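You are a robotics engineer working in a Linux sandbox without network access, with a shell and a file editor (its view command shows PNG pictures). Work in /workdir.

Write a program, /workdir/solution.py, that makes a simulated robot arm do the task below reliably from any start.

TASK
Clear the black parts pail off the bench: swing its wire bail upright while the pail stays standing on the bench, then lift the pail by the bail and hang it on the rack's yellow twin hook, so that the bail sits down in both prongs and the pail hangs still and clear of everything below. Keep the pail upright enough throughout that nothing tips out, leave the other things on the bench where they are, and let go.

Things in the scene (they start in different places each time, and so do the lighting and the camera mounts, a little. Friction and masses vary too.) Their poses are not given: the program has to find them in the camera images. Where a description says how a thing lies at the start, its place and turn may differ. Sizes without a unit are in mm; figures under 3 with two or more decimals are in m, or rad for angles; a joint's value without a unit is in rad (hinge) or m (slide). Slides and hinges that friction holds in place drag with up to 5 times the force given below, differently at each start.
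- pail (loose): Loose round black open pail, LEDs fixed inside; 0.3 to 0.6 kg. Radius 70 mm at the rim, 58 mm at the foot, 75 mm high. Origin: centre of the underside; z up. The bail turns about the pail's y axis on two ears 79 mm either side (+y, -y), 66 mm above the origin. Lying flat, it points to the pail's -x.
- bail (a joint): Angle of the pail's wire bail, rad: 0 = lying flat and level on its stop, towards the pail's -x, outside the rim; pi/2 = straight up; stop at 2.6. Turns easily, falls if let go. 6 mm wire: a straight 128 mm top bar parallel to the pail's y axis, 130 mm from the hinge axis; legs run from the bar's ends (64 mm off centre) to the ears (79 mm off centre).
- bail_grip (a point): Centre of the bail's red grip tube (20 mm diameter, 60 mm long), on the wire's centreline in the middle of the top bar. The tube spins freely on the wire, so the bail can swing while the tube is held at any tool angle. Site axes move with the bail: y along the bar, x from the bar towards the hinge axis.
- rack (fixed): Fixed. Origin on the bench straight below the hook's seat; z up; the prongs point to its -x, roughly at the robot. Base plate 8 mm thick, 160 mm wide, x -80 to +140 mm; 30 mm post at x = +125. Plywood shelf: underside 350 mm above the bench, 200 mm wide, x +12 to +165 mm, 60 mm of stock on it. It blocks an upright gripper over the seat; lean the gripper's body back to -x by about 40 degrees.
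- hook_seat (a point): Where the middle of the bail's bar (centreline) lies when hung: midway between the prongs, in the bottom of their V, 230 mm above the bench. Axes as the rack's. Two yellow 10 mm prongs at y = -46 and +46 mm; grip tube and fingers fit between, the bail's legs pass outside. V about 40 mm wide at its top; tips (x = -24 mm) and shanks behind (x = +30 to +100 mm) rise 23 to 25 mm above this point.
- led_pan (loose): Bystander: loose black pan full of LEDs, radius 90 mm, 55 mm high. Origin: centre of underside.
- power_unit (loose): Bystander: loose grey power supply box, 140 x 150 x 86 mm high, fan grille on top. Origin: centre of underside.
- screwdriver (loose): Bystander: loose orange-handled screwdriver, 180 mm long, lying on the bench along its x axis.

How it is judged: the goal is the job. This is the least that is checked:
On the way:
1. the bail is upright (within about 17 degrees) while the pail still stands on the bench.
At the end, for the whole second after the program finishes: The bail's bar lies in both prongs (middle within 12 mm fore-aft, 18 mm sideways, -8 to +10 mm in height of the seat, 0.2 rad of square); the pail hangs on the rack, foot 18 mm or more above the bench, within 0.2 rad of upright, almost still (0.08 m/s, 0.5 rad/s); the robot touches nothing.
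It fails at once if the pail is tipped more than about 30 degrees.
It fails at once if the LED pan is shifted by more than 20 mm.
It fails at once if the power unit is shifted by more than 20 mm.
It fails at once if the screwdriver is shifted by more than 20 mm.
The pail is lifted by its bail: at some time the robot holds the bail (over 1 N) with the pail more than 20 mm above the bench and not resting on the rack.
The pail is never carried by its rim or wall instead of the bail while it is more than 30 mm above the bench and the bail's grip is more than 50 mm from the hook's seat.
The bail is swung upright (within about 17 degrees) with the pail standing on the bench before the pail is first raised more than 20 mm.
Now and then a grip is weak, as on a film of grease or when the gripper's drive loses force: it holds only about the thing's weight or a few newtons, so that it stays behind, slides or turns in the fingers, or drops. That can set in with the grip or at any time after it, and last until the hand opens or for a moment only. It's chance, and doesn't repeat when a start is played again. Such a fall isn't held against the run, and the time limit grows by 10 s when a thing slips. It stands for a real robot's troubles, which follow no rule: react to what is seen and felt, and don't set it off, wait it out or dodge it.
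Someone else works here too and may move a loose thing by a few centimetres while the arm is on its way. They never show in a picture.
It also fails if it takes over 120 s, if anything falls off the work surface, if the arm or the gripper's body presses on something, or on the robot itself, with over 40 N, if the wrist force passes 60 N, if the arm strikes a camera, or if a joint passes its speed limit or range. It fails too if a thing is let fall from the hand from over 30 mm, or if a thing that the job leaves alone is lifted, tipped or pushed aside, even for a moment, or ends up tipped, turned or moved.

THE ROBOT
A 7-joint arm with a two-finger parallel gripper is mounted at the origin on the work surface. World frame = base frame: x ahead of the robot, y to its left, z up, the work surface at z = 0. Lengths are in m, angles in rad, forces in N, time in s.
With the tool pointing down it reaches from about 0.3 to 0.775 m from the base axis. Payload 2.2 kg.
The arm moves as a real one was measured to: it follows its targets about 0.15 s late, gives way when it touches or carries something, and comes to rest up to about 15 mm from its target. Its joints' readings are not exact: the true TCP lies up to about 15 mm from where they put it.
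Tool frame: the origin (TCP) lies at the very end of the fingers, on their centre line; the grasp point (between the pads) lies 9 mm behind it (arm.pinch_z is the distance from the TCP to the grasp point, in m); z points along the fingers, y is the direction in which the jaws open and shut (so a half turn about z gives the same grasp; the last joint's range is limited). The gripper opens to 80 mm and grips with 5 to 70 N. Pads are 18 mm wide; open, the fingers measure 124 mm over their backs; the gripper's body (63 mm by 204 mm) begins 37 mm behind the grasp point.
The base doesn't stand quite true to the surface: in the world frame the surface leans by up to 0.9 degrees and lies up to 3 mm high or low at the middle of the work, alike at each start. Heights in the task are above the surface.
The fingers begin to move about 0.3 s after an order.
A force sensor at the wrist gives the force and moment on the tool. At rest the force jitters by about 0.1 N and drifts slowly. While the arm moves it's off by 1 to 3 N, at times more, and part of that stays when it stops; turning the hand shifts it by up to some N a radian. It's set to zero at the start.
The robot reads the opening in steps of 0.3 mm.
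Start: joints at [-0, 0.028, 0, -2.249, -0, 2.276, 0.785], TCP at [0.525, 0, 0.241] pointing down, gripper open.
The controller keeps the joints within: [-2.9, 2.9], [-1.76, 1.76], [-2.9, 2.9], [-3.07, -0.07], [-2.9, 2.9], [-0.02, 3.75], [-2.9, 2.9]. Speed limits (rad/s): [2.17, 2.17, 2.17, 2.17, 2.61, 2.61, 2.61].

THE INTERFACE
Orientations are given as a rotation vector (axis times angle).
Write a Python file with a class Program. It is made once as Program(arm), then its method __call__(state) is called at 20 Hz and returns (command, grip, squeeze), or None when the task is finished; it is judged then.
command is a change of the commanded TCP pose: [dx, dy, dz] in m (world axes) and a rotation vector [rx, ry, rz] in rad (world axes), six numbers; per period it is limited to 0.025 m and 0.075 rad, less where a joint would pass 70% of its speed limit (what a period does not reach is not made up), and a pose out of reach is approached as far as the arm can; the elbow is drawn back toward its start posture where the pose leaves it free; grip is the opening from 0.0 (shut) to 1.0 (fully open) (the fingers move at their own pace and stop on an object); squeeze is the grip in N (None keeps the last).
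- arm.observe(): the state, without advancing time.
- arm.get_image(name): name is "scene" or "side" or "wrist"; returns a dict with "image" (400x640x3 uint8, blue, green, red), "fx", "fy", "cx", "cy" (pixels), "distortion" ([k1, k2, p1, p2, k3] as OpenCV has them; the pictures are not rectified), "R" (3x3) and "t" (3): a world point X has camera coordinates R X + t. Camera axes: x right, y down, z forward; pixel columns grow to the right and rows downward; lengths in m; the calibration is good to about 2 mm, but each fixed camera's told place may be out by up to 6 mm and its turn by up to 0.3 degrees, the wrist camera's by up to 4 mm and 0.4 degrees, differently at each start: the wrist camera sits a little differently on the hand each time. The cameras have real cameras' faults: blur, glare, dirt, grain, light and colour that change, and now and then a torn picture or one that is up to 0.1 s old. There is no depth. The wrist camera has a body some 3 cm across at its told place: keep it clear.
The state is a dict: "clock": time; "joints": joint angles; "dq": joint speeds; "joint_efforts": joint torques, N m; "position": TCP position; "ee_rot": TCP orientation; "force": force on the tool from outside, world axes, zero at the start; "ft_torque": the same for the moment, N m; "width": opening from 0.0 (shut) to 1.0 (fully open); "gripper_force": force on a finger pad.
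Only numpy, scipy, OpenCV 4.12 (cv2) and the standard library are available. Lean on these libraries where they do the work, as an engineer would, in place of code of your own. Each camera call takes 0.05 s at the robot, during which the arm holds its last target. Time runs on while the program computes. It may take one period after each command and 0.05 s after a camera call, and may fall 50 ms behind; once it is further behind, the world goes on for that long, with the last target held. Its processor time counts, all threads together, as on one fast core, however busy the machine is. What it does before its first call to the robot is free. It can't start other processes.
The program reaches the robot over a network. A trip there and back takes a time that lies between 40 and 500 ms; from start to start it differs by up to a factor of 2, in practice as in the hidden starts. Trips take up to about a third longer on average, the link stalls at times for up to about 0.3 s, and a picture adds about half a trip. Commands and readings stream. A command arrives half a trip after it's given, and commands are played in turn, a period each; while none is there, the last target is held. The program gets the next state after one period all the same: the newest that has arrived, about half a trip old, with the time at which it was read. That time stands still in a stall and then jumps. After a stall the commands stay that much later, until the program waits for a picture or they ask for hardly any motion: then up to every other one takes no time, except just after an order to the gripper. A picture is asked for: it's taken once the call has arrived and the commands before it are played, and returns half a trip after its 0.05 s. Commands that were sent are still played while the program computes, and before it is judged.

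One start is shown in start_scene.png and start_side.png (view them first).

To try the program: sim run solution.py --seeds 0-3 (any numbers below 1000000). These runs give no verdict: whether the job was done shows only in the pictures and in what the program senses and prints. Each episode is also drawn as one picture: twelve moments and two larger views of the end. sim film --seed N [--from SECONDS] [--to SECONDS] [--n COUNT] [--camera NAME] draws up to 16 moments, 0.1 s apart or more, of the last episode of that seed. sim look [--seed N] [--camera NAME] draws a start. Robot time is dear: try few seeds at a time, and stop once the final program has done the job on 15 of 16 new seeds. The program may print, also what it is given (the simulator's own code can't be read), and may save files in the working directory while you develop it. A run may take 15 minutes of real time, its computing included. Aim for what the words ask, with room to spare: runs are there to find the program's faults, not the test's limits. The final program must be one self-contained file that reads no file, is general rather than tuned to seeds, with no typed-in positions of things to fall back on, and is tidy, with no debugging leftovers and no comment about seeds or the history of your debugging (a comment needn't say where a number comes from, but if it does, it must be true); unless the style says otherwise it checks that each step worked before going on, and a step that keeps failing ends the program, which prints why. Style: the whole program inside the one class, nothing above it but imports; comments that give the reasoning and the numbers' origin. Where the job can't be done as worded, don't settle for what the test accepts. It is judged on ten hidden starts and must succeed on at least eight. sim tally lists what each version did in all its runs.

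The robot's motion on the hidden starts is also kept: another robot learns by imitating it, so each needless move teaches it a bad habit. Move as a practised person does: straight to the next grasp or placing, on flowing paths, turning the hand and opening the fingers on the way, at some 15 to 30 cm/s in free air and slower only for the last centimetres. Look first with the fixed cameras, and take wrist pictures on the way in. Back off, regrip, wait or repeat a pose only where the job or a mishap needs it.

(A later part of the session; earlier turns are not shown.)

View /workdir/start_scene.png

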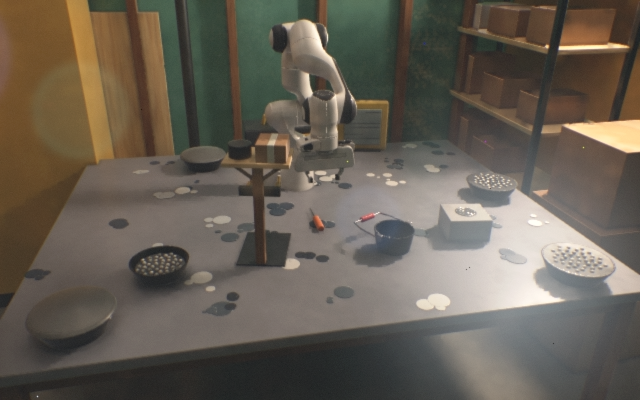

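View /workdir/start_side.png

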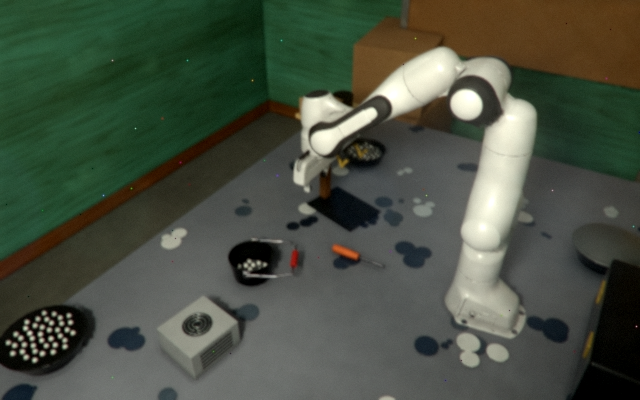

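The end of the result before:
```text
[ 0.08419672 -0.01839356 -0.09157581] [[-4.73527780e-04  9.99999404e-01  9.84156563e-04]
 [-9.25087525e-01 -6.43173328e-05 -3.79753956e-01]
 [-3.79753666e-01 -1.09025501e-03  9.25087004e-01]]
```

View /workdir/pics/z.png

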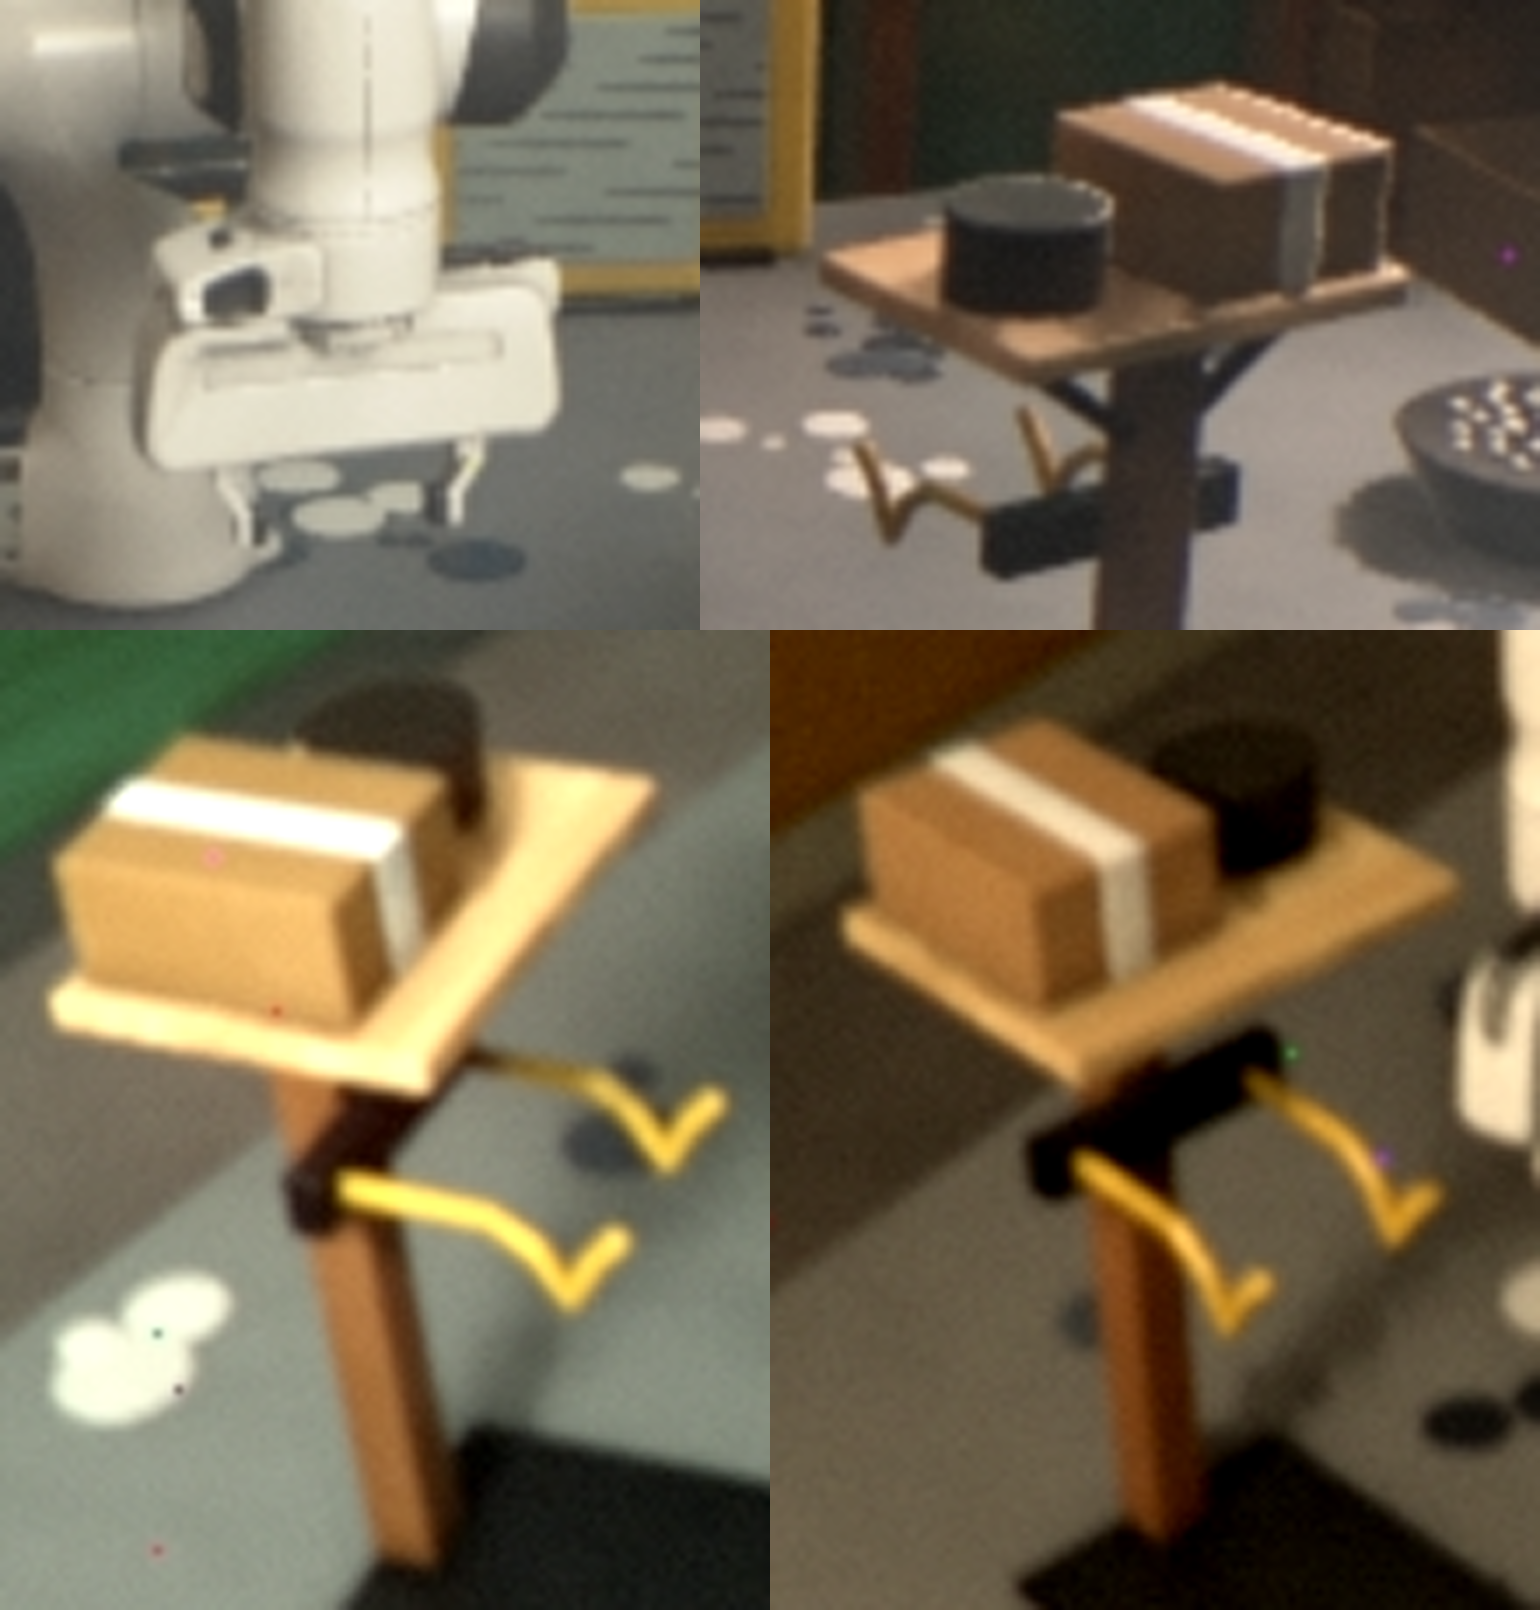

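```bash
cd /workdir; cat > dev/c.py <<'E'
import pickle,cv2,numpy as np
D=[pickle.load(open(f'data/s{i}.pkl','rb')) for i in range(12)]
rows=[]
for i,n in [(5,'scene'),(4,'side'),(7,'wrist'),(9,'wrist'),(6,'side')]:
    v=D[i][n]; im=cv2.GaussianBlur(v['image'].astype(np.float32),(0,0),0.8)
    X=np.stack(np.meshgrid(np.linspace(.3,.8,15),np.linspace(-.45,.45,15),[0]),-1).reshape(-1,3)
    c=X@v['R'].T+v['t'];u=(c[:,0]/c[:,2]*v['fx']+v['cx']).astype(int);w=(c[:,1]/c[:,2]*v['fy']+v['cy']).astype(int)
    ok=(u>=0)&(u<640)&(w>=0)&(w<400)
    g=np.median(im[w[ok],u[ok]],0);print(g)
    l=np.log(im/g+0.15);b,gr,r=cv2.split(l)
    red=(r-gr)-np.maximum(gr-b,0); yel=(gr-b); warm=r-b
    f=lambda a:np.clip(a*200+50,0,255).astype(np.uint8)
    rows.append(np.hstack([f(red),f(yel),f(warm)]))
cv2.imwrite('pics/z.png',np.vstack(rows))
E
python3 dev/c.py
```

View /workdir/pics/z.png

```text
[ 95.47284 103.22946 111.8102 ]
[48.574368 70.12861  88.416374]
[89.94353 89.15477 71.77481]
[96.78995 94.23318 92.84723]
[ 94.793495 101.772545 104.39713 ]
```

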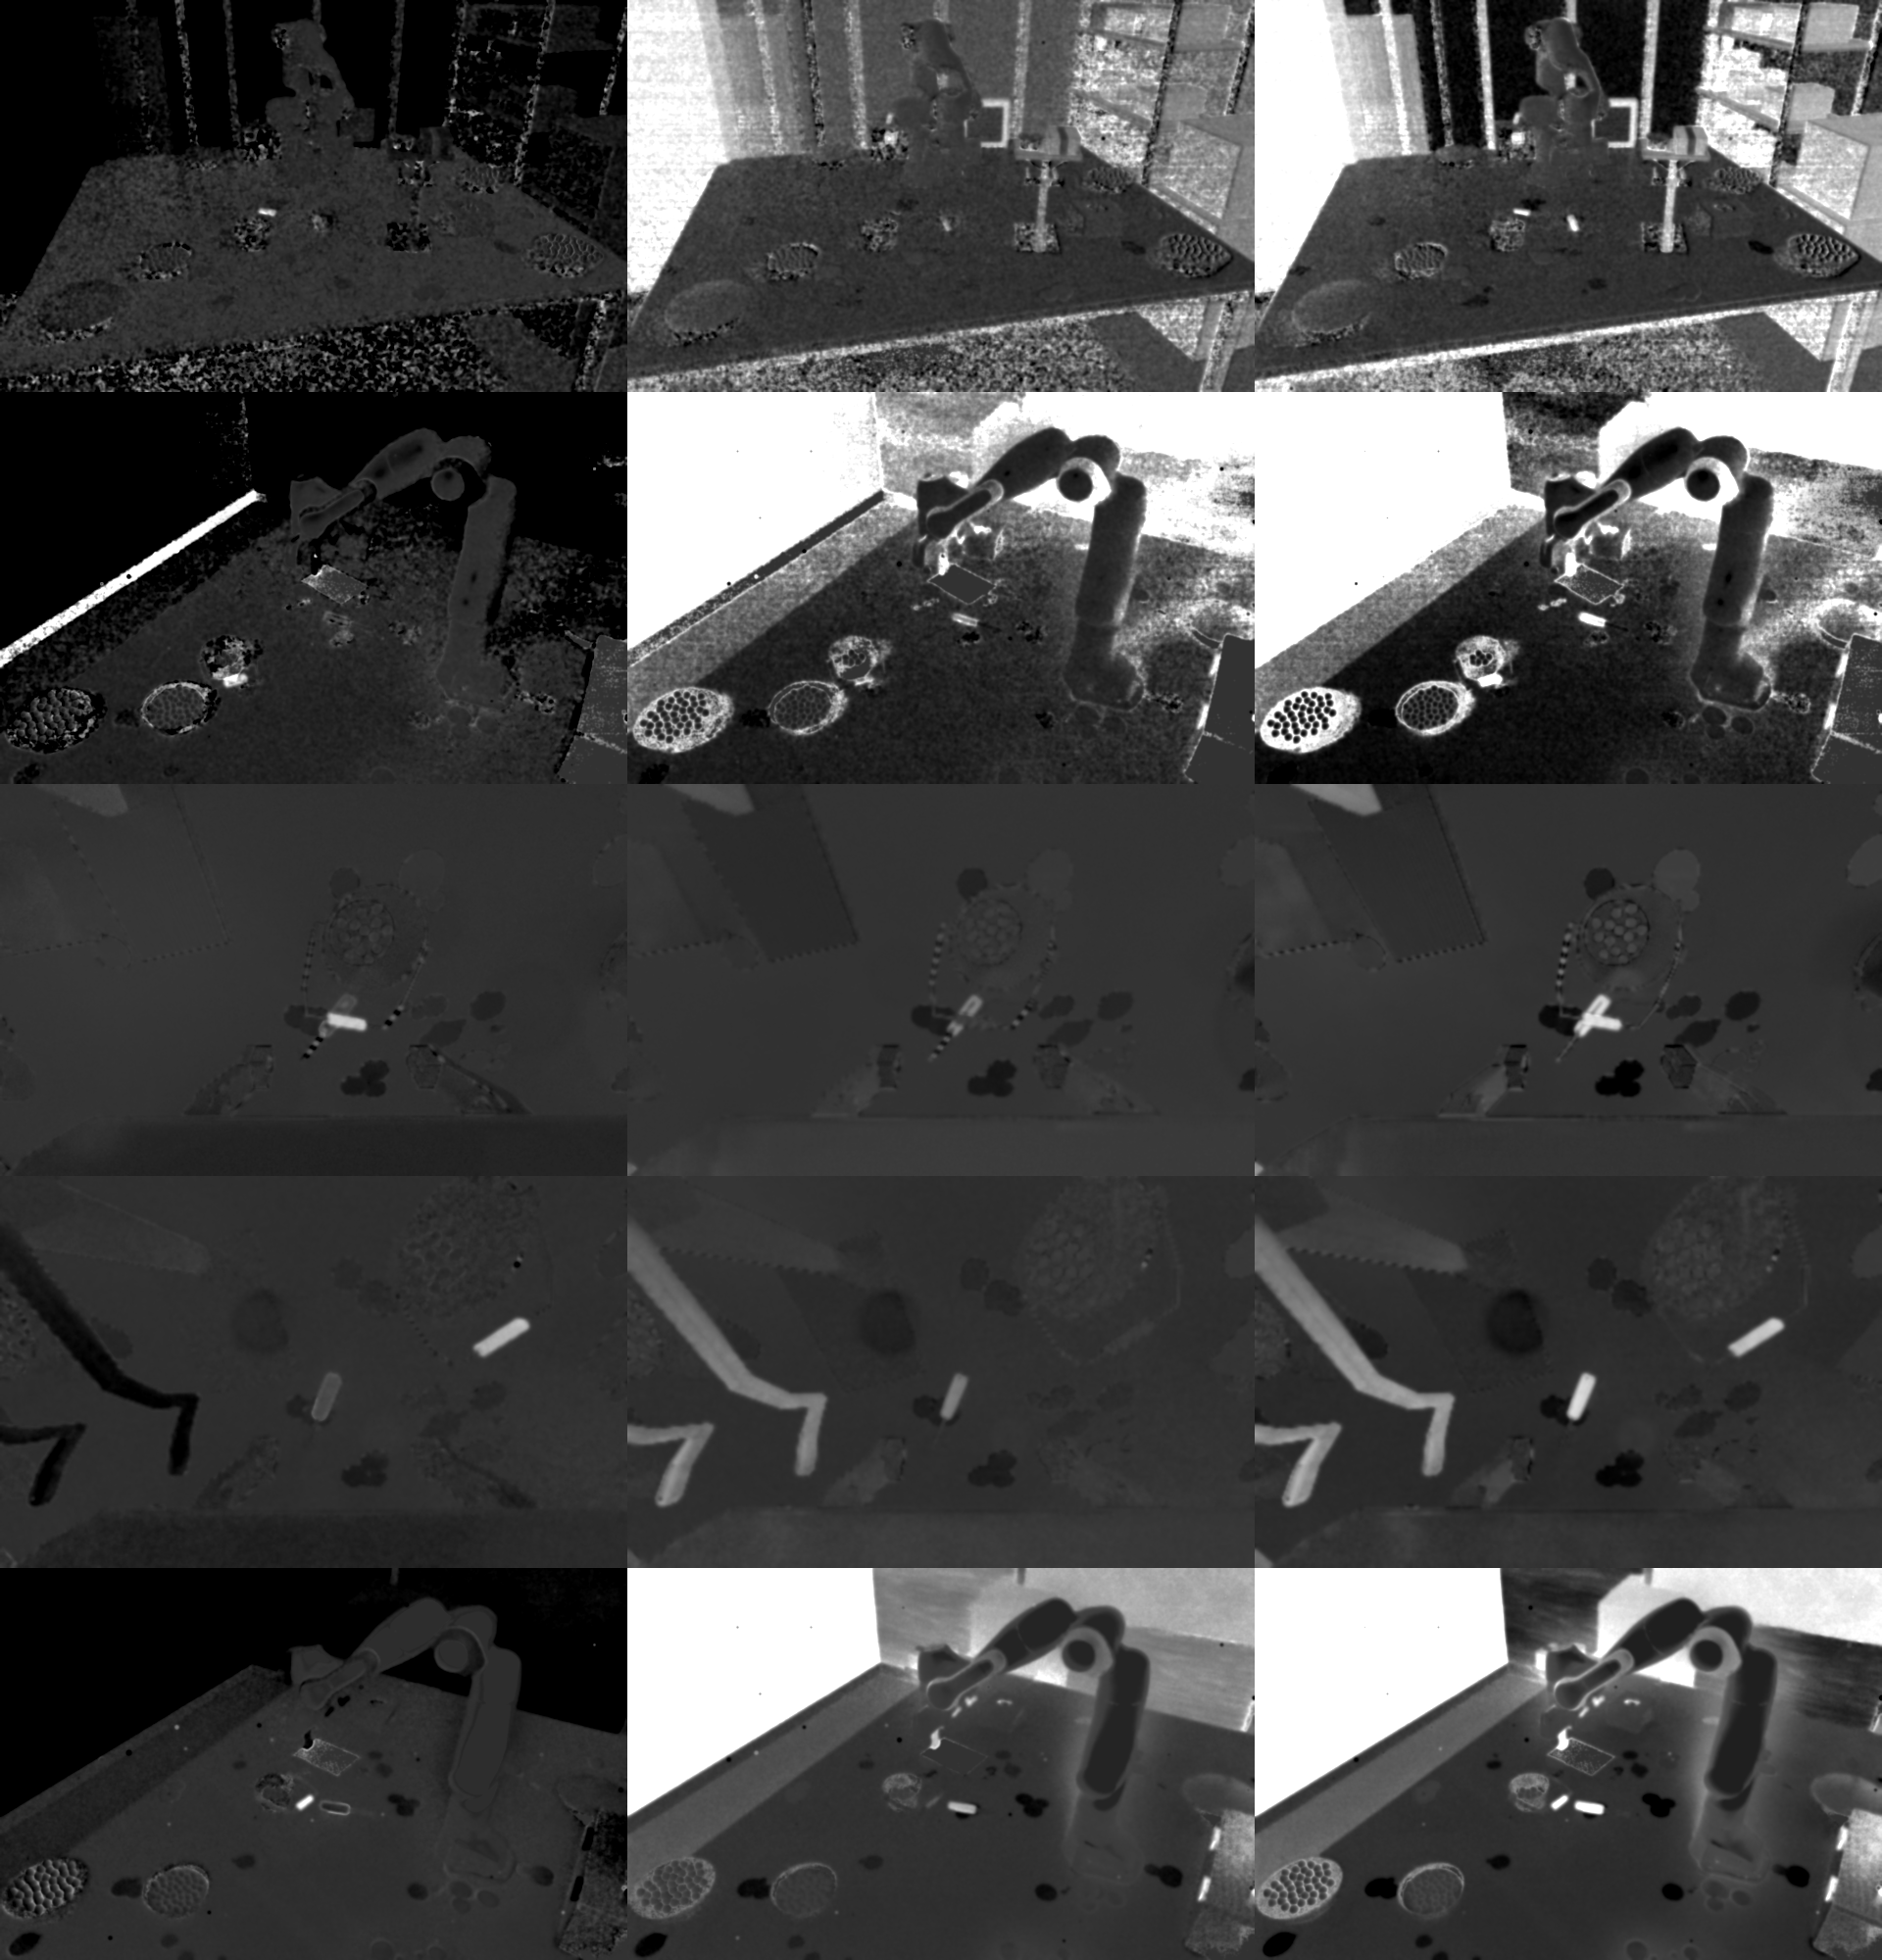

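```bash
cd /workdir; cat > dev/vis.py <<'E'
import cv2
import numpy as np
from scipy.optimize import least_squares
from scipy.spatial import ConvexHull
from scipy.spatial.transform import Rotation

class Vision:
    HINGE_Z, BAIL_R, TUBE_R, TUBE_HALF = 0.066, 0.130, 0.010, 0.030
    SEAT_Z, PRONG_Y = 0.230, 0.046
    PRONG = np.array([[-0.024, 0.020], [0.0, -0.012], [0.015,0.008],[0.030, 0.020], [0.100, 0.020]])
    DARK, RED, YELLOW, WARM = range(4)

    @staticmethod
    def turn(axis, angle):
        return Rotation.from_euler(axis, angle).as_matrix()

    @staticmethod
    def grid(*axes):
        return np.stack(np.meshgrid(*axes, indexing="ij"), -1).reshape(-1, len(axes))

    def rod(self, a, b, ra, rb, sides=24):
        a, b = np.asarray(a, float), np.asarray(b, float)
        across = np.linalg.svd((b - a)[None])[2][1:]
        t = np.arange(sides) * 2 * np.pi / sides
        ring = np.c_[np.cos(t), np.sin(t)] @ across
        return np.vstack([a + ra * ring, b + rb * ring])

    @staticmethod
    def solid(corners, colour, step):
        hull, rows = ConvexHull(corners), []
        for i, (facet, beside) in enumerate(zip(hull.simplices, hull.neighbors)):
            for k, j in enumerate(beside):
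                n1, n2 = hull.equations[i, :3], hull.equations[j, :3]
                if j < i or n1 @ n2 > 0.9999:
                    continue
                a, b = corners[np.delete(facet, k)]
                length = np.linalg.norm(b - a)
                count = round(length / step)
                rows += [np.r_[a + (b - a) * (m + 0.5) / count, (b - a) / length, n1, n2, colour]
                         for m in range(count)]
        return np.array(rows)

    def tube_at(self, bail):
        return np.array([-self.BAIL_R * np.cos(bail), 0, self.HINGE_Z + self.BAIL_R * np.sin(bail)])

    def build(self):
        half = [0, self.TUBE_HALF, 0]
        self.tube = self.solid(self.rod(-np.array(half), half, self.TUBE_R, self.TUBE_R), self.RED, 0.003)
        self.body = self.solid(self.rod([0, 0, 0], [0, 0, 0.075], 0.058, 0.070, 48), self.DARK, 0.010)
        prongs = []
        for y in (-self.PRONG_Y, self.PRONG_Y):
            line = [[x, y, self.SEAT_Z + z] for x, z in self.PRONG]
            prongs += [self.solid(self.rod(a, b, 0.005, 0.005), self.YELLOW, 0.004) for a, b in zip(line, line[1:])]
        self.prongs = np.vstack(prongs)
        self.frame = np.vstack([
            self.solid(self.grid([-0.08, 0.14], [-0.08, 0.08], [0, 0.008]), self.DARK, 0.012),
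            self.solid(self.grid([0.11, 0.14], [-0.015, 0.015], [0.008, 0.22]), self.WARM, 0.015),
            self.solid(self.grid([0.012, 0.165], [-0.1, 0.1], [0.35, 0.362]), self.WARM, 0.015)])

    def pail_model(self, bail):
        tube = self.tube.copy()
        tube[:, :3] += self.tube_at(bail)
        return np.vstack([tube, self.body])

    @staticmethod
    def project(view, points):
        c = points @ view["R"].T + view["t"]
        xy = c[..., :2] / np.maximum(c[..., 2:], 1e-3)
        r2 = np.minimum((xy ** 2).sum(-1, keepdims=True), 4.0)
        k1, k2, _, _, k3 = view["distortion"]
        return xy * (1 + r2 * (k1 + r2 * (k2 + r2 * k3))) * [view["fx"], view["fy"]] + [view["cx"], view["cy"]]

    def develop(self, view):
        image = cv2.GaussianBlur(view["image"].astype(np.float32), (0, 0), 0.8)
        uv = self.project(view, self.grid(np.linspace(0.3, 0.9, 25), np.linspace(-0.5, 0.5, 35), [0])).astype(int)
        uv = uv[((uv >= 0) & (uv < (640, 400))).all(1)]
        bench = np.median(image[uv[:, 1], uv[:, 0]], 0) + 1
        b, g, r = cv2.split(cv2.log(image / bench + 0.25))
        view["maps"] = [np.log(1.25, dtype=np.float32) - (b + g + r) / 3, r - g - np.maximum(g - b, 0), g - b, r - b]
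        view["eye"] = -view["R"].T @ view["t"]
        return view

    @staticmethod
    def place(poses, points):
        poses = np.asarray(poses)[..., None, :]
        c, s = np.cos(poses[..., 3]), np.sin(poses[..., 3])
        x, y, z = points.T
        return np.stack([c * x - s * y, s * x + c * y, z + 0 * c], -1) + poses[..., :3]

    def score(self, views, poses, probes):
        total = np.zeros(len(poses))
        for points, colour, weight in probes:
            world = self.place(poses, points)
            for view in views:
                uv = self.project(view, world).astype(np.float32)
                seen = cv2.remap(view["maps"][colour], uv, None, cv2.INTER_LINEAR)
                total += weight * np.clip(seen, 0, 0.6).mean(1)
        return total

    def search(self, views, poses, probes, spread, keep=6):
        best = poses[np.argsort(-self.score(views, poses, probes))[:keep]]
        for scale in (1, 0.5):
            steps = self.grid(*[[-s, 0, s] if s else [0] for s in np.multiply(spread, scale)])
            poses = (best[:, None] + steps).reshape(-1, 4)
            best = poses[np.argsort(-self.score(views, poses, probes))[:keep]]
        return best[0]

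    def find_edges(self, view, model, pose, reach):
        turn = self.turn("z", pose[3])
        ray = turn.T @ (view["eye"] - pose[:3]) - model[:, :3]
        model = model[((ray * model[:, 6:9]).sum(1) > 0) != ((ray * model[:, 9:12]).sum(1) > 0)]
        points = model[:, :3]
        uv, ahead, out = (self.project(view, self.place(pose, points + 1e-4 * d))
                          for d in (0, model[:, 3:6], model[:, 6:9] + model[:, 9:12]))
        normal = (ahead - uv) @ [[0, 1], [-1, 0]]
        normal *= (np.sign(((out - uv) * normal).sum(1)) / (np.linalg.norm(normal, axis=1) + 1e-12))[:, None]
        offsets = np.arange(-reach - 1, reach + 1.01, 0.25)
        lines = (uv[:, None] + offsets[:, None] * normal[:, None]).astype(np.float32)
        profile = np.choose(model[:, 12:].astype(int), [cv2.remap(m, lines, None, cv2.INTER_LINEAR, borderMode=cv2.BORDER_REPLICATE) for m in view["maps"]])
        fall = profile[:, :-8] - profile[:, 8:]
        peak = fall.argmax(1)
        inside = ((uv > 2) & (uv < (637, 397))).all(1)
        found = inside & (fall.max(1) > 0.08) & (peak > 0) & (peak < fall.shape[1] - 1)
        target = uv + offsets[4:-4][peak, None] * normal
        return points[found], normal[found], target[found], inside.sum()

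    def fit(self, views, model, pose, sigma, reaches=(8, 5, 3, 3)):
        prior, x = np.r_[pose, 0], np.r_[pose, 0]
        sigma = np.r_[sigma, 0.5]
        for reach in reaches:
            edges = [self.find_edges(view, model, x[:4], reach) for view in views]
            def misfit(x):
                return np.concatenate([((self.project(view, self.place(x[:4], p)) - target) * n).sum(1) + x[4]
                                       for view, (p, n, target, _) in zip(views, edges)])
            x = least_squares(lambda x: np.r_[misfit(x), 2*(x - prior) / sigma], x, x_scale=sigma,
                              loss="soft_l1", f_scale=reach / 4, max_nfev=6).x
        self.dbg=edges; self.bias=x[4]
        return x[:4], (np.abs(misfit(x)) < 1.5).sum() / max(sum(e[3] for e in edges), 30)

    def frame_of(self, x0, x1, y, z, n=5):
        xs, ys = np.linspace(x0, x1, n), np.linspace(-y, y, n)
        return np.vstack([self.grid(xs, [-y, y], [z]), self.grid([x0, x1], ys[1:-1], [z])])

    def find_rack(self, views):
        post = self.grid([0.125], [0], np.linspace(0.03, 0.19, 5))
        probes = [(self.frame_of(-0.068, 0.128, 0.068, 0.008), self.DARK, 1),
                  (self.frame_of(-0.097, 0.157, 0.097, 0.004), self.DARK, -1),
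                  (post, self.WARM, 1), (np.vstack([post + [0, .04, 0], post - [0, .04, 0]]), self.WARM, -1)]
        poses = self.grid(np.arange(0.4, 0.86, 0.018), np.arange(-0.5, 0.51, 0.018), [0], np.arange(-0.75, 0.76, 0.15))
        poses[:, 3] += np.arctan2(poses[:, 1], poses[:, 0])
        poses = poses[np.argsort(-self.score(views[:1], poses, probes))[:1500]]
        pose = self.search(views, poses, probes, (0.008, 0.008, 0, 0.06))
        return self.fit(views, self.frame, pose, (0.02, 0.02, 0.002, 0.2))

    def find_pail(self, views, bail, near=None, within=0.08):
        tube = self.tube_at(bail)
        if near is None:
            spots = self.grid(np.arange(0.2, 0.85, 0.008), np.arange(-0.55, 0.55, 0.008), [tube[2]], [0])
        else:
            d = np.arange(-within, within, 0.005)
            spots = self.grid(near[0] + d, near[1] + d, [near[2]], [0])
        red = self.score(views, spots, [(self.grid([-.005, .005], [-.005, .005], [0]), self.RED, 1)])
        poses = np.repeat(spots[np.argsort(-red)[:60]], 48, 0)
        poses[:, 3] = np.tile(np.arange(48) * np.pi / 24 - np.pi, 60)
        probes = [(self.grid([0], np.linspace(-0.027, 0.027, 7), [0]), self.RED, 2),
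                  (self.grid([-0.004,0.004], [-0.04,0.04], [0]), self.RED, -0.5),
                  (self.rod([0, 0, 0.03], [0, 0, 0.07], 0.055, 0.062, 10) - tube, self.DARK, 1)]
        pose = self.search(views, poses, probes, (0.004, 0.004, 0, 0.06))
        pose[:3] = self.place(pose, -tube[None])[0]
        return self.fit(views, self.pail_model(bail), pose, (0.02, 0.02, 0.005, 0.2))

    def draw(self, view, model, pose, k=1):
        im=cv2.resize(view['image'],None,fx=k,fy=k,interpolation=cv2.INTER_CUBIC) if 'ov' not in view else view['ov']
        turn = self.turn("z", pose[3])
        ray = turn.T @ (view["eye"] - pose[:3]) - model[:, :3]
        model = model[((ray * model[:, 6:9]).sum(1) > 0) != ((ray * model[:, 9:12]).sum(1) > 0)]
        for u in self.project(view,self.place(pose,model[:,:3])):
            if np.abs(u).max()<2000: cv2.circle(im,tuple(np.round((u+.5)*k-.5).astype(int).tolist()),1,(0,255,0),-1)
        view['ov']=im
        return im
E
cat > dev/t1.py <<'E'
import pickle,cv2,numpy as np,time
from vis import Vision
np.set_printoptions(precision=3,suppress=True,linewidth=200)
V=Vision();V.build();W=[];S=[]
for i in range(12):
    d=pickle.load(open(f'data/s{i}.pkl','rb'));t=time.time()
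    vs=[V.develop(d[n]) for n in ('scene','side','wrist')]
    r,q=V.find_rack(vs);t1=time.time();p,qp=V.find_pail(vs,0);t2=time.time()
    r2,q2=V.find_rack(vs[:2]);p2,qp2=V.find_pail(vs[:2],0)
    print(i,'rack',r,'%.2f az %.2f rad %.3f'%(q,np.arctan2(r[1],r[0]),np.hypot(*r[:2])),r2-r,'pail',p,'%.2f'%qp,p2-p,'%.2f %.2f'%(t1-t,t2-t1))
    for v in vs: V.draw(v,np.vstack([V.frame,V.prongs]),r);V.draw(v,V.pail_model(0),p)
    W.append(vs[2]['ov']);S.append(np.hstack([vs[0]['ov'][100:300,180:500],vs[1]['ov'][120:320,150:470]]))
cv2.imwrite('pics/z.png',np.vstack([np.hstack(W[r*3:r*3+3]) for r in range(4)]+[np.hstack(S[r*3:r*3+3]) for r in range(2)]))
E
OMP_NUM_THREADS=1 python3 dev/t1.py
```

View /workdir/pics/z.png

```text
0 rack [ 0.66  -0.127 -0.     0.171] 0.48 az -0.19 rad 0.672 [-0.003  0.007 -0.005 -0.038] pail [ 0.583  0.326 -0.003 -0.268] 0.43 [-0.011 -0.003  0.008 -0.052] 0.16 0.07
1 rack [ 0.619  0.33  -0.002 -0.072] 0.62 az 0.49 rad 0.701 [-0.003 -0.001 -0.002  0.017] pail [ 0.577 -0.285  0.004  0.428] 0.43 [ 0.003  0.002 -0.018  0.018] 0.13 0.07
2 rack [ 0.502 -0.251 -0.002 -0.325] 0.44 az -0.46 rad 0.561 [ 0.002 -0.001 -0.001  0.004] pail [ 0.554  0.225 -0.001 -0.8  ] 0.50 [-0.006  0.005  0.009 -0.027] 0.14 0.07
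3 rack [ 0.596  0.143 -0.001 -0.247] 0.63 az 0.23 rad 0.613 [-0.002  0.001 -0.     0.01 ] pail [ 0.534 -0.167  0.002 -0.064] 0.63 [ 0.004  0.003 -0.006  0.016] 0.13 0.06
4 rack [ 0.529 -0.223  0.003 -0.246] 0.50 az -0.40 rad 0.574 [-0.006  0.002 -0.003  0.011] pail [ 0.642  0.319 -0.003 -0.609] 0.40 [-0.017  0.006  0.01  -0.019] 0.13 0.06
5 rack [ 0.591  0.312 -0.003 -0.324] 0.49 az 0.49 rad 0.668 [-0.012  0.004  0.003  0.008] pail [ 0.532 -0.257 -0.001 -0.586] 0.78 [ 0.003  0.003 -0.001  0.007] 0.13 0.06
6 rack [ 0.552 -0.221 -0.    -0.133] 0.50 az -0.38 rad 0.594 [ 0.002  0.005 -0.005  0.008] pail [ 0.601  0.093  0.001 -0.142] 0.80 [ 0.     0.003 -0.     0.012] 0.13 0.06
7 rack [0.602 0.263 0.003 0.218] 0.58 az 0.41 rad 0.657 [-0.002 -0.     0.     0.007] pail [ 0.56  -0.058  0.003 -0.206] 0.62 [-0.001  0.009 -0.001  0.032] 0.14 0.07
8 rack [ 0.613 -0.206 -0.005 -0.057] 0.47 az -0.32 rad 0.647 [ 0.006  0.004 -0.004 -0.037] pail [ 0.543  0.238 -0.007  0.447] 0.53 [-0.001 -0.008 -0.002  0.08 ] 0.14 0.07
9 rack [ 0.525  0.161 -0.003  0.283] 0.44 az 0.30 rad 0.549 [-0.002  0.002 -0.001 -0.006] pail [ 0.654 -0.147  0.009  0.705] 0.29 [ 0.001  0.016 -0.01   0.044] 0.14 0.07
10 rack [ 0.552 -0.212 -0.002  0.283] 0.43 az -0.37 rad 0.591 [-0.002  0.007 -0.004 -0.047] pail [ 0.596  0.126 -0.003 -0.543] 0.71 [-0.002  0.003  0.002 -0.025] 0.13 0.06
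11 rack [ 0.444  0.25   0.004 -0.239] 0.55 az 0.51 rad 0.510 [-0.001  0.001  0.002  0.01 ] pail [ 0.491 -0.211  0.     0.821] 0.54 [ 0.012  0.013 -0.002  0.075] 0.13 0.07
```

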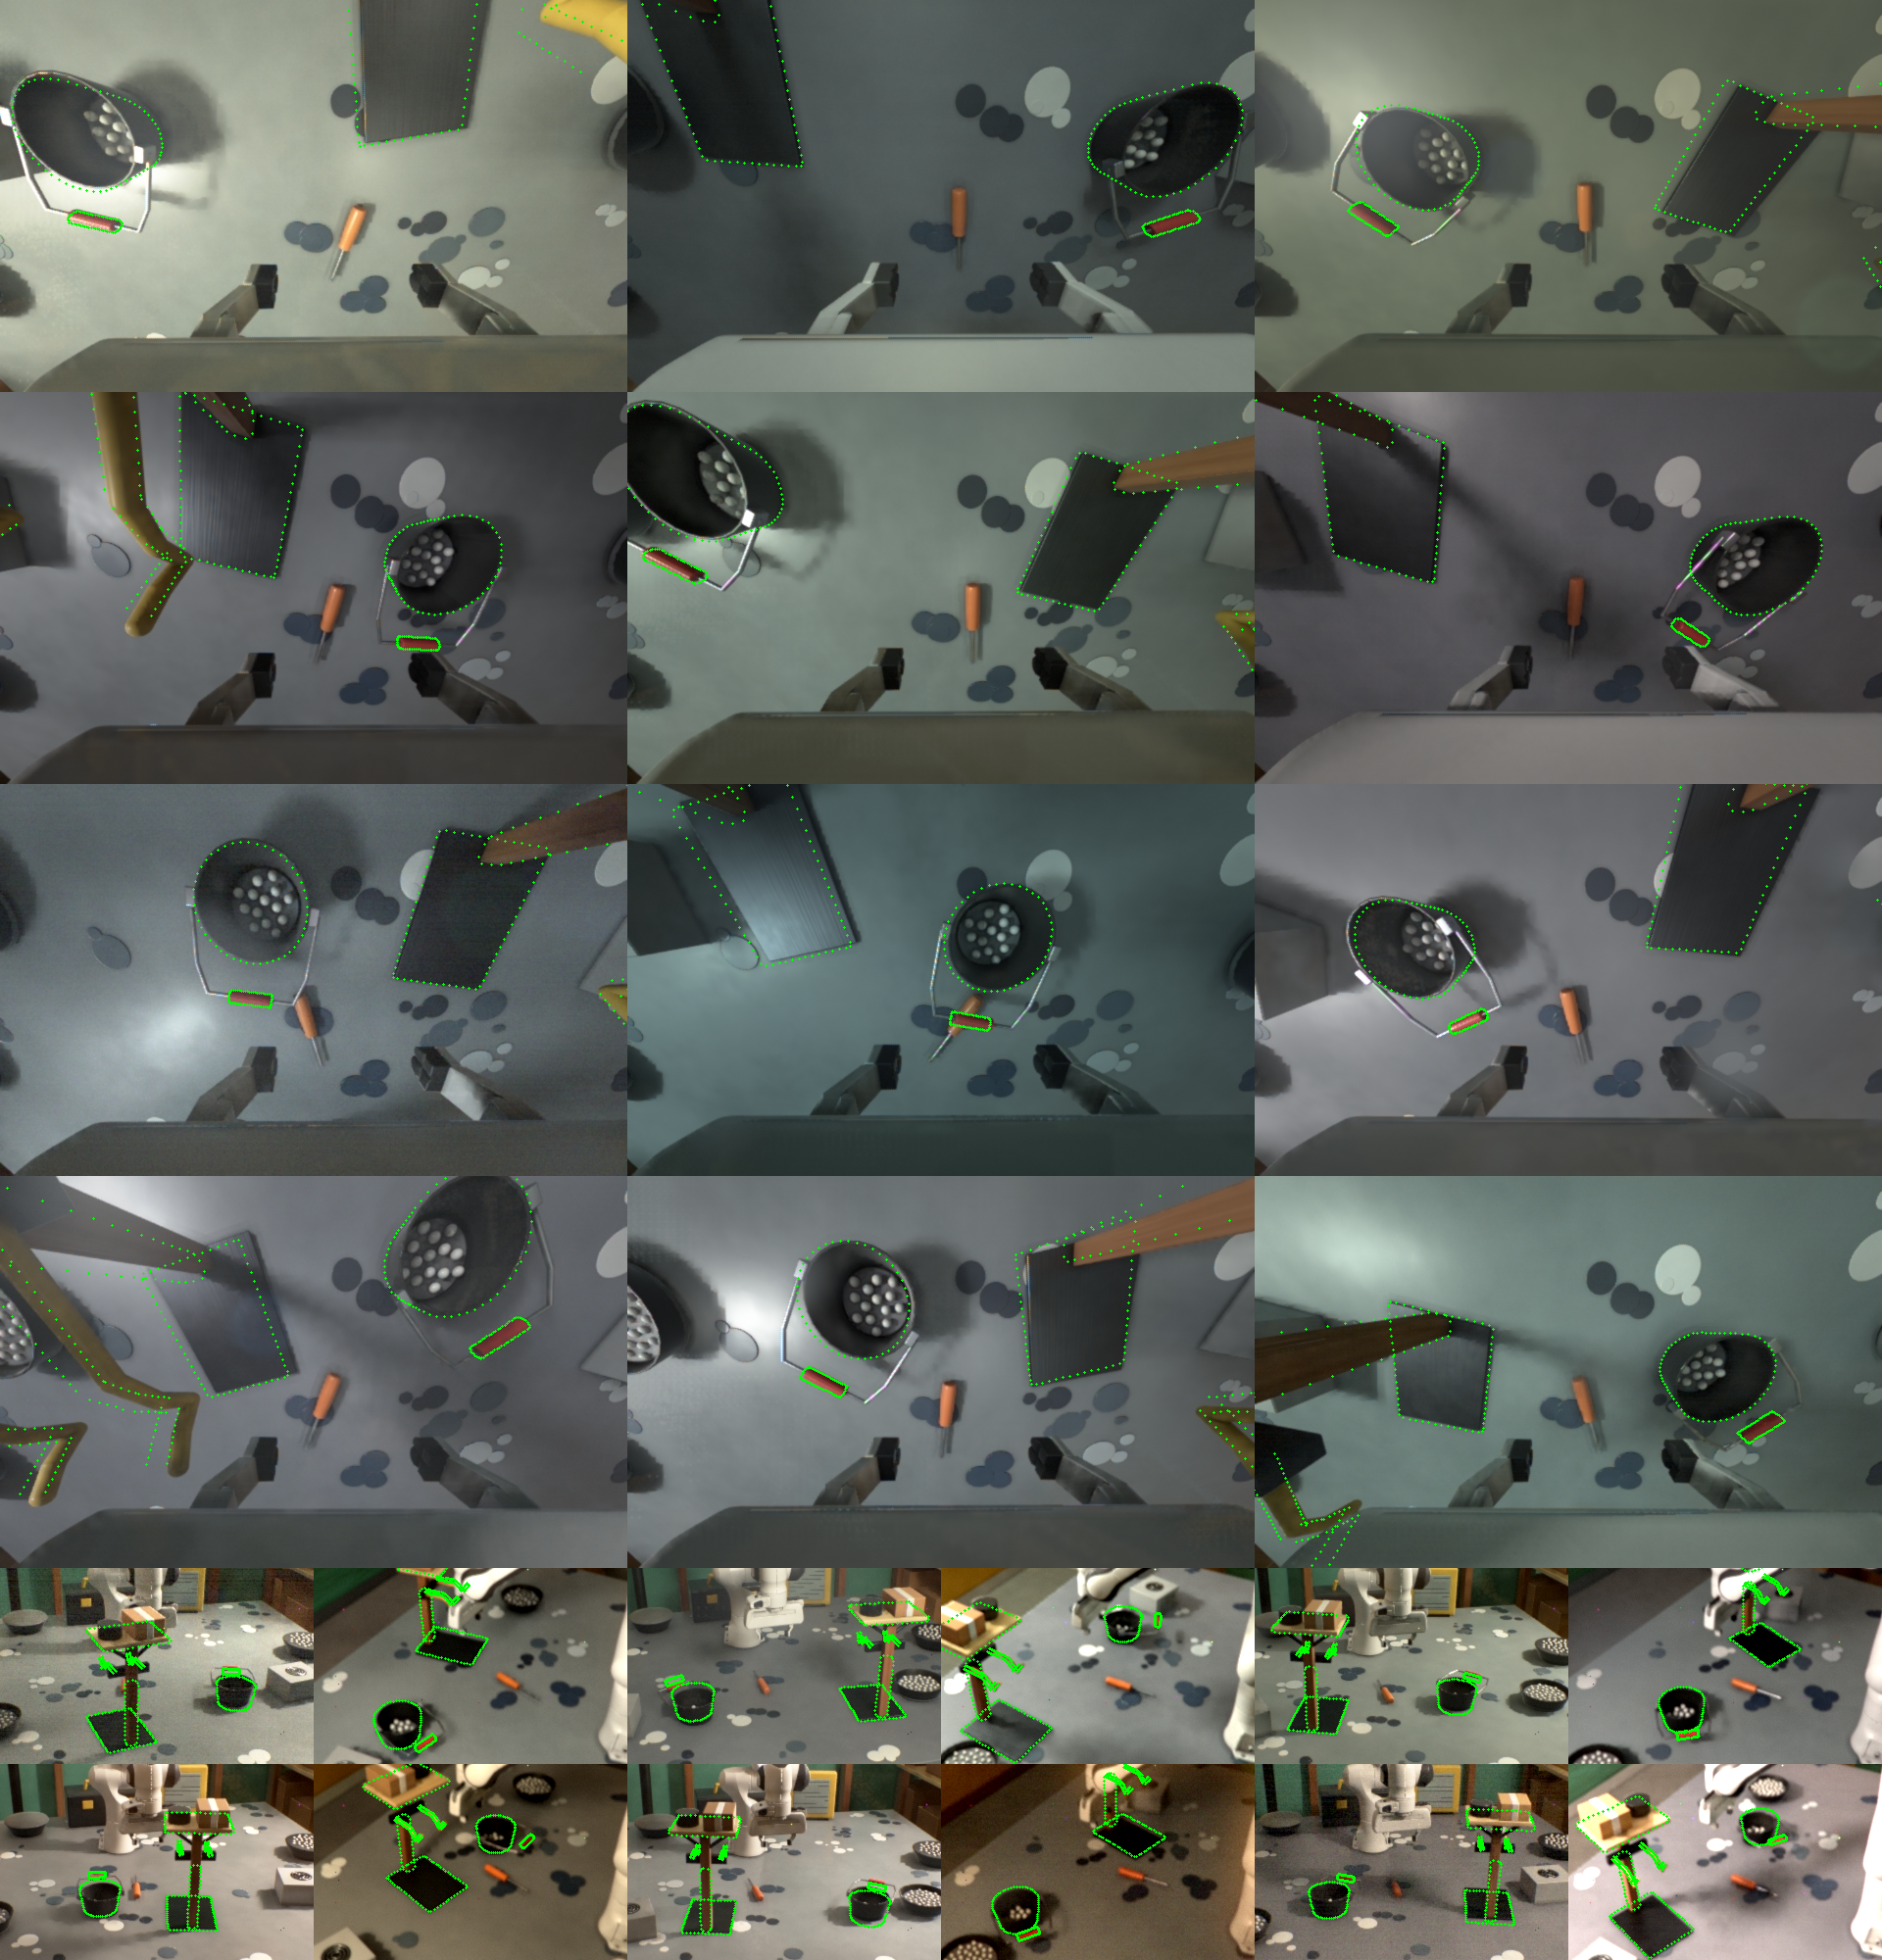

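```bash
cd /workdir; cat > dev/kin.py <<'E'
import numpy as np
from scipy.spatial.transform import Rotation as Ro
A=[0,0,0,.0825,-.0825,0,.088];Dd=[.333,0,.316,0,.384,0,0];AL=np.array([0,-1,1,1,-1,1,1])*np.pi/2
Q0=np.array([0,.028,0,-2.249,0,2.276,.785])
LO=np.array([-2.9,-1.76,-2.9,-3.07,-2.9,-.02,-2.9]);HI=np.array([2.9,1.76,2.9,-.07,2.9,3.75,2.9])
def fk(q):
    T=np.eye(4);F=[]
    for a,d,al,t in zip(A,Dd,AL,q):
        ca,sa,c,s=np.cos(al),np.sin(al),np.cos(t),np.sin(t)
        T=T@np.array([[c,-s,0,a],[s*ca,c*ca,-sa,-sa*d],[s*sa,c*sa,ca,ca*d],[0,0,0,1]]);F.append(T)
    p=T[:3,3]+T[:3,2]*(.107+.1122);R=T[:3,:3]@Ro.from_euler('z',-np.pi/4).as_matrix()
    J=np.array([np.r_[np.cross(f[:3,2],p-f[:3,3]),f[:3,2]] for f in F]).T
    return p,R,J,F
def ik(q,p,R,n=40,k=.1):
    for i in range(n):
        a,B,J,F=fk(q);e=np.r_[p-a,Ro.from_matrix(R@B.T).as_rotvec()]
        e*=min(1,.2/(np.linalg.norm(e)+1e-9));Ji=np.linalg.pinv(J)
        q=q+Ji@e+k*(np.eye(7)-Ji@J)@(Q0-q)
    return q
def hand(yaw,lean):
    return Ro.from_euler('z',yaw).as_matrix()@Ro.from_euler('y',-lean).as_matrix()@np.array([[0,1,0],[1,0,0],[0,0,-1.]])
if __name__=='__main__':
    np.set_printoptions(precision=2,suppress=True,linewidth=200)
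    print(fk(Q0)[:2])
    for r in [(.66,-.127,.17),(.619,.33,-.07),(.502,-.251,-.325),(.591,.312,-.324),(.525,.161,.283),(.552,-.212,.283),(.444,.25,-.239),(.47,.12,.2),(.46,-.22,.35)]:
        print(r)
        for lean in (40,50,60,70):
            o=[]
            for dx,dz in((-.07,.04),(0,0)):
                R=hand(r[2],np.radians(lean));p=np.array([r[0]+dx*np.cos(r[2]),r[1]+dx*np.sin(r[2]),.23+dz])+.009*R[:,2]
                o.append(ik(Q0,p,R,120))
            print('  ',lean,*o)
E
python3 dev/kin.py
```

```text
(array([ 0.52, -0.  ,  0.24]), array([[ 1.,  0., -0.],
       [ 0., -1., -0.],
       [-0., -0., -1.]]))
(0.66, -0.127, 0.17)
   40 [-0.26  0.1   0.09 -2.28  1.13  2.9  -2.18] [-1.14  0.57  0.88 -2.12 -0.68  3.09 -0.76]
   50 [-1.48  0.48  1.04 -2.29 -1.23  3.33 -0.31] [-0.38  0.51 -0.08 -1.93 -1.41  3.64  0.21]
   60 [-0.35  0.34 -0.18 -2.3  -1.02  3.89 -0.24] [-0.3   0.55 -0.14 -2.08 -0.93  3.85 -0.25]
   70 [-0.22  0.09 -0.07 -2.31 -3.96  2.53  2.91] [-0.4   0.33  0.17 -2.07 -3.87  2.59  2.8 ]
(0.619, 0.33, -0.07)
   40 [ 0.4   0.2   0.18 -2.12 -1.1   2.66  0.76] [ 0.48  0.41  0.02 -1.92 -1.09  2.74  0.71]
   50 [ 0.39  0.2   0.2  -2.13 -1.48  2.62  1.11] [ 0.44  0.41  0.07 -1.92 -1.53  2.69  1.11]
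   60 [ 0.37  0.2   0.26 -2.15 -1.78  2.51  1.39] [ 0.38  0.41  0.17 -1.94 -1.88  2.55  1.42]
   70 [ 0.39  0.21  0.29 -2.18 -2.    2.34  1.6 ] [ 0.38  0.42  0.21 -1.98 -2.11  2.38  1.63]
(0.502, -0.251, -0.325)
   40 [ 0.16 -0.23 -0.84 -2.73 -0.74  3.26 -0.41] [-0.6   0.16 -0.11 -2.39 -1.32  3.4   0.24]
   50 [-0.4  -0.09 -0.28 -2.8  -0.58  3.62 -0.51] [-1.97  0.65  1.36 -2.33 -2.31  2.89  0.85]
   60 [ 0.75 -0.98 -1.48 -2.62 -2.49  2.71  0.76] [-0.43  0.07 -0.03 -2.35 -3.49  2.8   2.62]
   70 [ 0.76 -1.11 -1.52 -2.65 -2.83  2.63  0.94] [-0.33  0.05 -0.16 -2.46 -3.41  2.54  2.53]
(0.591, 0.312, -0.324)
   40 [ 0.44  0.18  0.23 -2.11 -1.04  2.43  0.97] [ 0.48  0.34  0.07 -1.98 -1.09  2.53  0.94]
   50 [ 0.46  0.18  0.24 -2.13 -1.31  2.36  1.2 ] [ 0.49  0.35  0.09 -2.   -1.39  2.46  1.21]
   60 [ 0.49  0.2   0.25 -2.15 -1.52  2.24  1.39] [ 0.5   0.36  0.12 -2.02 -1.63  2.34  1.43]
   70 [ 0.53  0.23  0.26 -2.17 -1.7   2.09  1.54] [ 0.53  0.39  0.14 -2.04 -1.81  2.18  1.59]
(0.525, 0.161, 0.283)
   40 [ 0.12 -0.22 -0.01 -2.76 -0.85  3.28 -0.07] [-0.25  0.13  0.36 -2.31 -1.92  3.22  0.97]
   50 [-0.17 -0.17  0.44 -2.88 -0.15  3.61 -0.62] [-1.27  0.59  1.46 -2.41 -2.28  2.76  1.01]
   60 [ 1.38 -0.63 -1.23 -2.66 -2.55  2.7   1.26] [ 0.01  0.04  0.28 -2.38 -3.09  2.81  2.31]
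   70 [ 0.67 -0.28 -0.39 -2.69 -3.05  2.63  2.18] [ 0.11  0.02  0.19 -2.49 -3.11  2.55  2.33]
(0.552, -0.212, 0.283)
   40 [ 0.95 -0.88 -1.56 -2.48 -0.86  2.78 -1.09] [-0.35  0.14 -0.03 -2.28  1.26  2.71 -2.55]
   50 [ 0.96 -1.   -1.64 -2.5  -1.02  2.93 -1.06] [-1.64  1.26  1.65 -2.05  1.72  3.77 -3.72]
   60 [ 0.97 -1.12 -1.74 -2.51 -1.18  3.07 -1.03] [-0.56  0.51 -0.18 -2.15 -1.31  4.07 -0.2 ]
   70 [-0.64  0.44 -0.24 -2.31 -1.28  4.31 -0.34] [-0.56  0.59 -0.17 -2.17 -1.14  4.26 -0.37]
(0.444, 0.25, -0.239)
   40 [ 0.2  -0.33  0.5  -2.67 -0.91  2.63  0.92] [ 0.25 -0.07  0.31 -2.52 -1.26  2.66  1.11]
   50 [ 0.23 -0.32  0.52 -2.67 -1.23  2.55  1.24] [ 0.29 -0.06  0.32 -2.52 -1.55  2.55  1.41]
   60 [ 0.31 -0.28  0.51 -2.67 -1.47  2.4   1.48] [ 0.33 -0.04  0.34 -2.54 -1.75  2.38  1.62]
   70 [ 0.37 -0.23  0.53 -2.68 -1.63  2.2   1.66] [ 0.37  0.    0.37 -2.57 -1.88  2.18  1.77]
(0.47, 0.12, 0.2)
   40 [ 0.08 -0.43 -0.02 -2.96 -0.85  3.26 -0.06] [ 2.08  0.04 -1.89 -2.34 -2.84  3.26  2.07]
   50 [-0.28 -0.39  0.46 -3.07 -0.33  3.62 -0.39] [ 0.62 -0.09 -0.41 -2.48 -2.89  3.01  2.08]
   60 [-0.06 -0.17  0.38 -3.1   0.09  3.98 -0.73] [ 0.47 -0.13 -0.23 -2.59 -3.    2.77  2.22]
   70 [ 0.8  -0.59 -0.66 -2.9  -2.87  2.6   1.8 ] [ 0.33 -0.15 -0.08 -2.7  -3.04  2.51  2.29]
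(0.46, -0.22, 0.35)
   40 [ 0.59 -0.97 -1.41 -2.66 -0.72  2.67 -1.39] [ 0.93 -0.93 -1.64 -2.54 -0.96  2.81 -1.14]
   50 [ 0.59 -1.13 -1.52 -2.69 -0.82  2.76 -1.41] [ 0.93 -1.07 -1.73 -2.56 -1.09  2.93 -1.15]
   60 [ 0.59 -1.3  -1.63 -2.71 -0.9   2.83 -1.47] [ 1.25 -0.78 -2.09 -2.27 -2.05  3.56 -0.08]
   70 [-0.77  0.39 -0.3  -2.42 -1.5   4.43 -0.41] [-0.69  0.52 -0.21 -2.35 -1.32  4.38 -0.47]
```

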